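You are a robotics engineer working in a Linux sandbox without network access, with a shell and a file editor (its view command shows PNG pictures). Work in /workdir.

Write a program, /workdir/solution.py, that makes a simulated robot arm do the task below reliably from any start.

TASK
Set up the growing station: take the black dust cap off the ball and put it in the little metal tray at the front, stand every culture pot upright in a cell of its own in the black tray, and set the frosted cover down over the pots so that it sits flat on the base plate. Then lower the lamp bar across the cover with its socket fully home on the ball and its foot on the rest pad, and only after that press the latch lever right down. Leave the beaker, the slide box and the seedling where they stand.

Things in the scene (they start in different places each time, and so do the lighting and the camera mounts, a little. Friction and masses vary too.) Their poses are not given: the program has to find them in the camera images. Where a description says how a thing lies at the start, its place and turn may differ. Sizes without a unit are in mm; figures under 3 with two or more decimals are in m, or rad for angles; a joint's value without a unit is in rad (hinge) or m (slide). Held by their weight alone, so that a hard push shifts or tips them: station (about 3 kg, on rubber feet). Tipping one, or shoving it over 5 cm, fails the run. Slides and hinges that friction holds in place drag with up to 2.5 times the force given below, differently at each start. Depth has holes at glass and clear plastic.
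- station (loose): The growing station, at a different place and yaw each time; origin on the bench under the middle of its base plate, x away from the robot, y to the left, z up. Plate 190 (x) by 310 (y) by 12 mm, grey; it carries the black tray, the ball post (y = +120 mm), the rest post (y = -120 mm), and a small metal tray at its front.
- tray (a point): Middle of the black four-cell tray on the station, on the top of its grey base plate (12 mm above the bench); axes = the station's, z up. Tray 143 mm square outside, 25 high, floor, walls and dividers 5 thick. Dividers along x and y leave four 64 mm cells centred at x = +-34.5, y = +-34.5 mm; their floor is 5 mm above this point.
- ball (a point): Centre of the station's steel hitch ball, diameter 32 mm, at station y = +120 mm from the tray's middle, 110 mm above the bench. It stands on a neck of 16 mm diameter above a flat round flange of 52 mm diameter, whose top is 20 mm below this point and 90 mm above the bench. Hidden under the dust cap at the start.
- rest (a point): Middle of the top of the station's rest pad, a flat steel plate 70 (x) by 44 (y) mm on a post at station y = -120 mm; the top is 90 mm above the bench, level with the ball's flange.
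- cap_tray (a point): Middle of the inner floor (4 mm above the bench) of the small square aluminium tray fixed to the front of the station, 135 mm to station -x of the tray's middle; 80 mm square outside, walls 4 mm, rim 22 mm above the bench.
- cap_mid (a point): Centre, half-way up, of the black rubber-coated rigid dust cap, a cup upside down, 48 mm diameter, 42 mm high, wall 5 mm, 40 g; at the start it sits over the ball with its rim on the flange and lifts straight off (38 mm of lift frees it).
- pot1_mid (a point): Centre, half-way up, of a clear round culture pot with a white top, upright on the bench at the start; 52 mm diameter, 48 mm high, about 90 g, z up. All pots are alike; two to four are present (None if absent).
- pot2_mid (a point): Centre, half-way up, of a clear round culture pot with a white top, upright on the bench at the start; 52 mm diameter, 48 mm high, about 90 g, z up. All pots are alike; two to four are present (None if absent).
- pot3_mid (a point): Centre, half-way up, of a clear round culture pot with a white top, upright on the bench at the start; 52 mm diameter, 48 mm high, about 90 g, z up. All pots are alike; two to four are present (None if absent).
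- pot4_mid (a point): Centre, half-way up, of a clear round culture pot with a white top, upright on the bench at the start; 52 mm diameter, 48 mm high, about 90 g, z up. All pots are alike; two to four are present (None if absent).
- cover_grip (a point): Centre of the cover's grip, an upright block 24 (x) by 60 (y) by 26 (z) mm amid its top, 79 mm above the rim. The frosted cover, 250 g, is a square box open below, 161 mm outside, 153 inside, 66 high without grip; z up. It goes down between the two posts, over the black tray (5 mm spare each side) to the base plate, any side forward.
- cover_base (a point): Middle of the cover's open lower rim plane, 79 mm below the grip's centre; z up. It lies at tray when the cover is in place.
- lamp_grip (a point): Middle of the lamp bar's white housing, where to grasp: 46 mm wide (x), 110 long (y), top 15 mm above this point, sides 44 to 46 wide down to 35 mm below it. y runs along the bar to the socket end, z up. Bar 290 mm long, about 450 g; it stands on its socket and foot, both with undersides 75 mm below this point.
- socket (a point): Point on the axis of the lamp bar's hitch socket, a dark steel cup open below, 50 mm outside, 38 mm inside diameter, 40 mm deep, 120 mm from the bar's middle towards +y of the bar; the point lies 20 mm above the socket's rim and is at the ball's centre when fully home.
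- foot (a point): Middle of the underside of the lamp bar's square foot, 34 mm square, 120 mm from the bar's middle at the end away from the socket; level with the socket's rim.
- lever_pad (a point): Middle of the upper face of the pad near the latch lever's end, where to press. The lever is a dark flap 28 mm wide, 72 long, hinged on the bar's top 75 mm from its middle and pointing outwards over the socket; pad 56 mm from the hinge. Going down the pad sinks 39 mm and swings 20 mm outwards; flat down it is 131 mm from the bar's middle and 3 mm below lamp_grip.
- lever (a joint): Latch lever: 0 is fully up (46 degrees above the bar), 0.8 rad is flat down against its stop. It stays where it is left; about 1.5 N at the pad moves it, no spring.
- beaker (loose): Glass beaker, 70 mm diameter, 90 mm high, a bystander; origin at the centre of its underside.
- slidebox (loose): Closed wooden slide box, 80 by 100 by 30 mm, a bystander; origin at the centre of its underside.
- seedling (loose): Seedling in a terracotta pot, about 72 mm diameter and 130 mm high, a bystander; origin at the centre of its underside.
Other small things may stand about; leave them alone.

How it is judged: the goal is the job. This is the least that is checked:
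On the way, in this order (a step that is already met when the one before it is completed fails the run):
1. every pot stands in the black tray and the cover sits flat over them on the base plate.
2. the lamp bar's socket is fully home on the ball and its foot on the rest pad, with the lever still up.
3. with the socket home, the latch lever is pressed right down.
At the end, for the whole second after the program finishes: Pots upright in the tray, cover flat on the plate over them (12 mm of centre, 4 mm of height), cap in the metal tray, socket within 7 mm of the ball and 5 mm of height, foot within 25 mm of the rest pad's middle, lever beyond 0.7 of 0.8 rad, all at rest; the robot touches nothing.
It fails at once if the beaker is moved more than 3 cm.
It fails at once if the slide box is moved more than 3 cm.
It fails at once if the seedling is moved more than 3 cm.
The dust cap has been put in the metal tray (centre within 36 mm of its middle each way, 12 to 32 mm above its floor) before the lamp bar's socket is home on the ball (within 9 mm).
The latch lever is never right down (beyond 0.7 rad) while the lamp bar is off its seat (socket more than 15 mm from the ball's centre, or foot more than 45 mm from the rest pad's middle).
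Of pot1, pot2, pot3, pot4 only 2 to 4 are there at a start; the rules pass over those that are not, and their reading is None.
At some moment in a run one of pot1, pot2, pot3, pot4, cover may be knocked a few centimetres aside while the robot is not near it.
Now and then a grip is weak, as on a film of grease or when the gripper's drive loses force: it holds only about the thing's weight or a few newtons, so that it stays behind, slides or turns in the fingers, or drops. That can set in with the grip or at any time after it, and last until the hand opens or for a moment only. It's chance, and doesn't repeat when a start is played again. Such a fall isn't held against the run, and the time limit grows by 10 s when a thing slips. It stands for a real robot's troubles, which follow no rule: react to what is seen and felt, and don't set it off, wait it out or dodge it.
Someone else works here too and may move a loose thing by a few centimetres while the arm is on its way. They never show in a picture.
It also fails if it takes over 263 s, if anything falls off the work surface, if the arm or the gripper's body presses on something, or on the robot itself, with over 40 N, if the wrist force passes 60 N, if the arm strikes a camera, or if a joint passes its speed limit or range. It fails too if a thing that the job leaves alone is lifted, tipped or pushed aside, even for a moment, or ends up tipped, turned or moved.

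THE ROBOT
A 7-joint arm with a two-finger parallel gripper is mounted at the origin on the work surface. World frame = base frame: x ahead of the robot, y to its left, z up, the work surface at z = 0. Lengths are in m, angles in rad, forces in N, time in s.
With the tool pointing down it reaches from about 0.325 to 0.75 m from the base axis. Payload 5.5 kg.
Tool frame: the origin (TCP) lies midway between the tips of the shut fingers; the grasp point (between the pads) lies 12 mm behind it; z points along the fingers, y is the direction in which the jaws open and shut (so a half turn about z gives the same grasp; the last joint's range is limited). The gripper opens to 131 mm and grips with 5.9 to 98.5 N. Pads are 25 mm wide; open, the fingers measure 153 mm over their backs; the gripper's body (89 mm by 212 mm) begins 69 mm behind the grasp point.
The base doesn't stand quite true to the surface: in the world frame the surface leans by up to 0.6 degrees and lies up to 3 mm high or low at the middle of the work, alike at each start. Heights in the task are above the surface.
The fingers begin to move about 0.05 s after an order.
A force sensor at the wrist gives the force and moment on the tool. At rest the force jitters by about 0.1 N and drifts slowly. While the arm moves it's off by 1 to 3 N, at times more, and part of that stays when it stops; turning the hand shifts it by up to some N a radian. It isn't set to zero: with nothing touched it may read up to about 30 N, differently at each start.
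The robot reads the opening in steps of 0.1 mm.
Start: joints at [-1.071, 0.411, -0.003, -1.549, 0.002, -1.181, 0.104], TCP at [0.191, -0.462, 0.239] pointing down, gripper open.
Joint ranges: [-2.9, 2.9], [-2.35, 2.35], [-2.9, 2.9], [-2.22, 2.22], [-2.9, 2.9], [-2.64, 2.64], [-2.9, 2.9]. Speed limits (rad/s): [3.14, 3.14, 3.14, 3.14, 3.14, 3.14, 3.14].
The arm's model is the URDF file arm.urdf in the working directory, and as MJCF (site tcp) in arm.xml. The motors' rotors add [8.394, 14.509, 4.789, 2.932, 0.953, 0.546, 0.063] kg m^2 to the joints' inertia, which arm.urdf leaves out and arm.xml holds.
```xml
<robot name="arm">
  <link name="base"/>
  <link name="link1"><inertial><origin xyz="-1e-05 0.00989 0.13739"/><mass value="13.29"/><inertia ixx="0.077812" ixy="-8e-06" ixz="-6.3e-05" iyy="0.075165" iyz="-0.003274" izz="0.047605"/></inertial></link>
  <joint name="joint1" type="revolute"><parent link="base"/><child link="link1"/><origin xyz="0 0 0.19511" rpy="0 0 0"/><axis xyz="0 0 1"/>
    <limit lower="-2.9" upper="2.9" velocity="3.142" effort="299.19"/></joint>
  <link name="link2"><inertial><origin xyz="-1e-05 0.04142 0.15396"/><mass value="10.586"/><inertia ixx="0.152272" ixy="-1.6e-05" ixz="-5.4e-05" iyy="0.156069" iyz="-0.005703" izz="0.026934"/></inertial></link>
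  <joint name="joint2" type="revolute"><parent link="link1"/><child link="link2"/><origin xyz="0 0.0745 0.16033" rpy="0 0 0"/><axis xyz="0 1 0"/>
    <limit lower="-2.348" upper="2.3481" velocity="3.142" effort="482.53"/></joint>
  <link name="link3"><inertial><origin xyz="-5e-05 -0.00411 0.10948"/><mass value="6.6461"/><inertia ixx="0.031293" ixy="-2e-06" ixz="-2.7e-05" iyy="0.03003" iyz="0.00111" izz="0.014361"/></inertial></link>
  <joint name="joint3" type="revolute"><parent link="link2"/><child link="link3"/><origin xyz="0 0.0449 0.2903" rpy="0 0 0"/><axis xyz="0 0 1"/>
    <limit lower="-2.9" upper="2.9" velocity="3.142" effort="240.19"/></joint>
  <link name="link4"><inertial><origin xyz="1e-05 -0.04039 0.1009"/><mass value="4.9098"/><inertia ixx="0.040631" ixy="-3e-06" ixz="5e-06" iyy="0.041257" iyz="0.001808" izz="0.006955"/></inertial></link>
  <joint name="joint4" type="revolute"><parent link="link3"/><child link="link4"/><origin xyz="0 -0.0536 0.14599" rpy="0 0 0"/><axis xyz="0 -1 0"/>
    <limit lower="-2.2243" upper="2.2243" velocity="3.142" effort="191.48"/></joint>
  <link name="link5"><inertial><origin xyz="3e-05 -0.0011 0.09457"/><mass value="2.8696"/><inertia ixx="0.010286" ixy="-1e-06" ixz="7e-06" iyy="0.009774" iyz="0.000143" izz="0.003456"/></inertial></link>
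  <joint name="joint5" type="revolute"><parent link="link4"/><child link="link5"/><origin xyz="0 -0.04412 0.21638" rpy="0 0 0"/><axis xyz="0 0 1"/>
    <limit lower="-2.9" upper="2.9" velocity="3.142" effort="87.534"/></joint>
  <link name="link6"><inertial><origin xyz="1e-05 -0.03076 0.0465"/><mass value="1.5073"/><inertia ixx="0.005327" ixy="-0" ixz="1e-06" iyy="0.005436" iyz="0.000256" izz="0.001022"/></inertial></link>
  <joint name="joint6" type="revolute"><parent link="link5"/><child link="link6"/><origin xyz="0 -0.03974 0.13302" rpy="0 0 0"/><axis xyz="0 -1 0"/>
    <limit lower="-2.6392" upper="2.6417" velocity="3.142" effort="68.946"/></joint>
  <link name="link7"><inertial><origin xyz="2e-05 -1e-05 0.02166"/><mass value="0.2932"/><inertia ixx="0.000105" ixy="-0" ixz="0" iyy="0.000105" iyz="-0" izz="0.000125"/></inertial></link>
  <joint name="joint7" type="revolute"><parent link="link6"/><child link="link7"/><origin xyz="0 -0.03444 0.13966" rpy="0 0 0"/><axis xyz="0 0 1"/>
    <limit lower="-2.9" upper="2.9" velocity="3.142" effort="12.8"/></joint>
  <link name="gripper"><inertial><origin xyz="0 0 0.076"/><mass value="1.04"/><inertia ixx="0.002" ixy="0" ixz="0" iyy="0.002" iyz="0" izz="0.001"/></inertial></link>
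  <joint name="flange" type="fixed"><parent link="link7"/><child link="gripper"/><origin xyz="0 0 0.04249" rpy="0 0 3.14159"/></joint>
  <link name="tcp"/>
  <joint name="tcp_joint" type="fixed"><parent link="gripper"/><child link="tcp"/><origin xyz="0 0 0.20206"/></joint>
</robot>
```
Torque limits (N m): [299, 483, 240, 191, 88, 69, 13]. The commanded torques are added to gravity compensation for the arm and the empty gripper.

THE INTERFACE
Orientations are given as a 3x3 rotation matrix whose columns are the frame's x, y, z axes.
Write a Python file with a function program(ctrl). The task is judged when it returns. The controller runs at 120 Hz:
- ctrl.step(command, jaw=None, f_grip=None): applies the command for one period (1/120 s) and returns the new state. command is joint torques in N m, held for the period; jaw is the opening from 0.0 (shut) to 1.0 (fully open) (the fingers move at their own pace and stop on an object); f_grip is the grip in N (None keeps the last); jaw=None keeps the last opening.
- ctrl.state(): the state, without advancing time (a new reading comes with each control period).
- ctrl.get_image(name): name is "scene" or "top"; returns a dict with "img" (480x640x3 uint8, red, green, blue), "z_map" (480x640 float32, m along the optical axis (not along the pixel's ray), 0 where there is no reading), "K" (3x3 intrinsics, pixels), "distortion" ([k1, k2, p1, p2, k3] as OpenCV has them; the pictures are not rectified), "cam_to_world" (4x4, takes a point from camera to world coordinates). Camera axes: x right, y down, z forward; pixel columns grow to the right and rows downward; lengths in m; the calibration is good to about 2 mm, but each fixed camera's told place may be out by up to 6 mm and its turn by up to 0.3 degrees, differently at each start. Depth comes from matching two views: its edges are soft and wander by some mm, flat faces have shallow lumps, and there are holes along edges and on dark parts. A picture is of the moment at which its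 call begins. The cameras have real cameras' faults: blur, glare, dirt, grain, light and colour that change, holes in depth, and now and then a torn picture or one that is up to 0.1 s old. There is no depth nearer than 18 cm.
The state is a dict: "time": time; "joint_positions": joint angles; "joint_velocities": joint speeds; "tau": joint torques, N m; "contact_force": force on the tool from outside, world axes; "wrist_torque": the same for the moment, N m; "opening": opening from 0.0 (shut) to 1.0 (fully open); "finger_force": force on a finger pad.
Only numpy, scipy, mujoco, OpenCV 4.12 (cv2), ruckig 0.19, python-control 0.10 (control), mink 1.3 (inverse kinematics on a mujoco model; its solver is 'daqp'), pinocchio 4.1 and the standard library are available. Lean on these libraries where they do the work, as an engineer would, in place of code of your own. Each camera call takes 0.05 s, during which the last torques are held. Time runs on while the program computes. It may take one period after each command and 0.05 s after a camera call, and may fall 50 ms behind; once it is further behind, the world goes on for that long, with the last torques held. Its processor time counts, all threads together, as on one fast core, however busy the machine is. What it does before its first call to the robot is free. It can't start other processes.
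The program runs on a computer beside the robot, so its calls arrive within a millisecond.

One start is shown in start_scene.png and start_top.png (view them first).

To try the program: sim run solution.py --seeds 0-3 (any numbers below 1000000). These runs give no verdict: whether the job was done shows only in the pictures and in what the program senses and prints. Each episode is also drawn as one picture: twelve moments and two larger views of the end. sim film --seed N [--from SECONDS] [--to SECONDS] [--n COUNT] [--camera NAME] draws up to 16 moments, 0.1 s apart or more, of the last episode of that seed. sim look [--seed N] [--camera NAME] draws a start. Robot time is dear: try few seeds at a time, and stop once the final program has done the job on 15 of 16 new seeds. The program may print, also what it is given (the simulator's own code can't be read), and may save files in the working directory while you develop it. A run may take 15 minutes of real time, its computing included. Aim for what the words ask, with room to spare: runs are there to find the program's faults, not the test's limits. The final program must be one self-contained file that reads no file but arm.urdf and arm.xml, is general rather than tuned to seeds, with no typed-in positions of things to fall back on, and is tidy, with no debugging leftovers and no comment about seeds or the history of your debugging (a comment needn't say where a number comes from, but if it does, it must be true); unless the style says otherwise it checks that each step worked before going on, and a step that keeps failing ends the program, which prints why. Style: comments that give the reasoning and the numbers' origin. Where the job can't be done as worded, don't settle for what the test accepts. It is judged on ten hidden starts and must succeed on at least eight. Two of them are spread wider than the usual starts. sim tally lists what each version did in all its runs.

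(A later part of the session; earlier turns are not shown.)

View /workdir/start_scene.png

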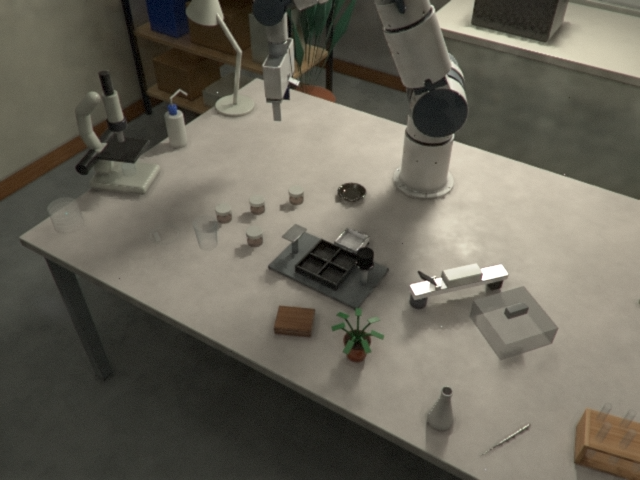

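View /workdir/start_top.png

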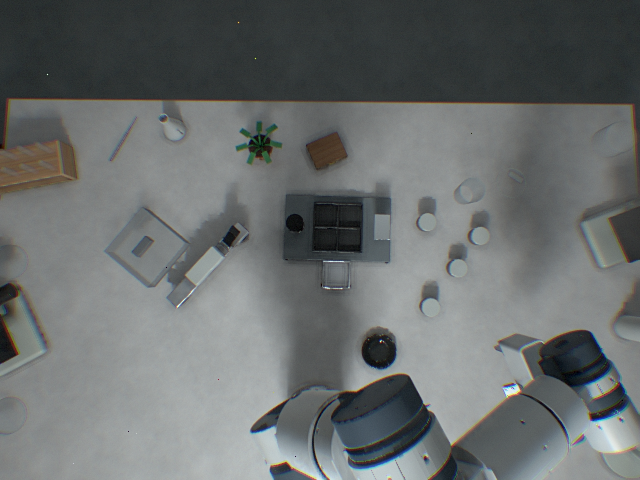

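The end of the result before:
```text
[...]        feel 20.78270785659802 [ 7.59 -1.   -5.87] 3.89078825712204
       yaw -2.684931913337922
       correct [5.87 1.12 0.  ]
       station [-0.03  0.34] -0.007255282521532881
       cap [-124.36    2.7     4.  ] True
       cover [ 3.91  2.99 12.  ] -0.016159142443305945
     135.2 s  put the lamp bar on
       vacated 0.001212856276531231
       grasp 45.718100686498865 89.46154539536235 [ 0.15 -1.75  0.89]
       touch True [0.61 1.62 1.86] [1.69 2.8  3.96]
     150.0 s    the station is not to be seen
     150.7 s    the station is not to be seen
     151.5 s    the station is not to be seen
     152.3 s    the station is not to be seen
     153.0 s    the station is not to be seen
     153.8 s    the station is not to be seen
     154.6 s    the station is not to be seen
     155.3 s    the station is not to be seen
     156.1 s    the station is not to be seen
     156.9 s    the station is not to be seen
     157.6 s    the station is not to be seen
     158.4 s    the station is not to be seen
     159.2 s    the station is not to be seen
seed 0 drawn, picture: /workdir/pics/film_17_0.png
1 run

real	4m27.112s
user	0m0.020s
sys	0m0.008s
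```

View /workdir/pics/film_17_0.png

```bash
cd /workdir; cat > pl.py <<'E'
import numpy as np,sys,matplotlib.pyplot as plt
L=np.load('data/%s.npy'%sys.argv[1]);t=L[:,0]
if len(sys.argv)>2: L=L[(t>float(sys.argv[2]))&(t<float(sys.argv[3]))];t=L[:,0]
f,a=plt.subplots(6,1,figsize=(18,13),sharex=True)
a[0].plot(t,L[:,1:4]);a[1].plot(t,(L[:,14:21]-L[:,7:14])*1e3);a[2].plot(t,L[:,21:24]);a[3].plot(t,L[:,24:27]);a[4].plot(t,L[:,[27,29]]*131);a[5].plot(t,L[:,[28,30]])
for x in a:x.grid()
plt.tight_layout();plt.savefig('v.png',dpi=80)
E
python3 pl.py r31217 0 60
```

View /workdir/v.png

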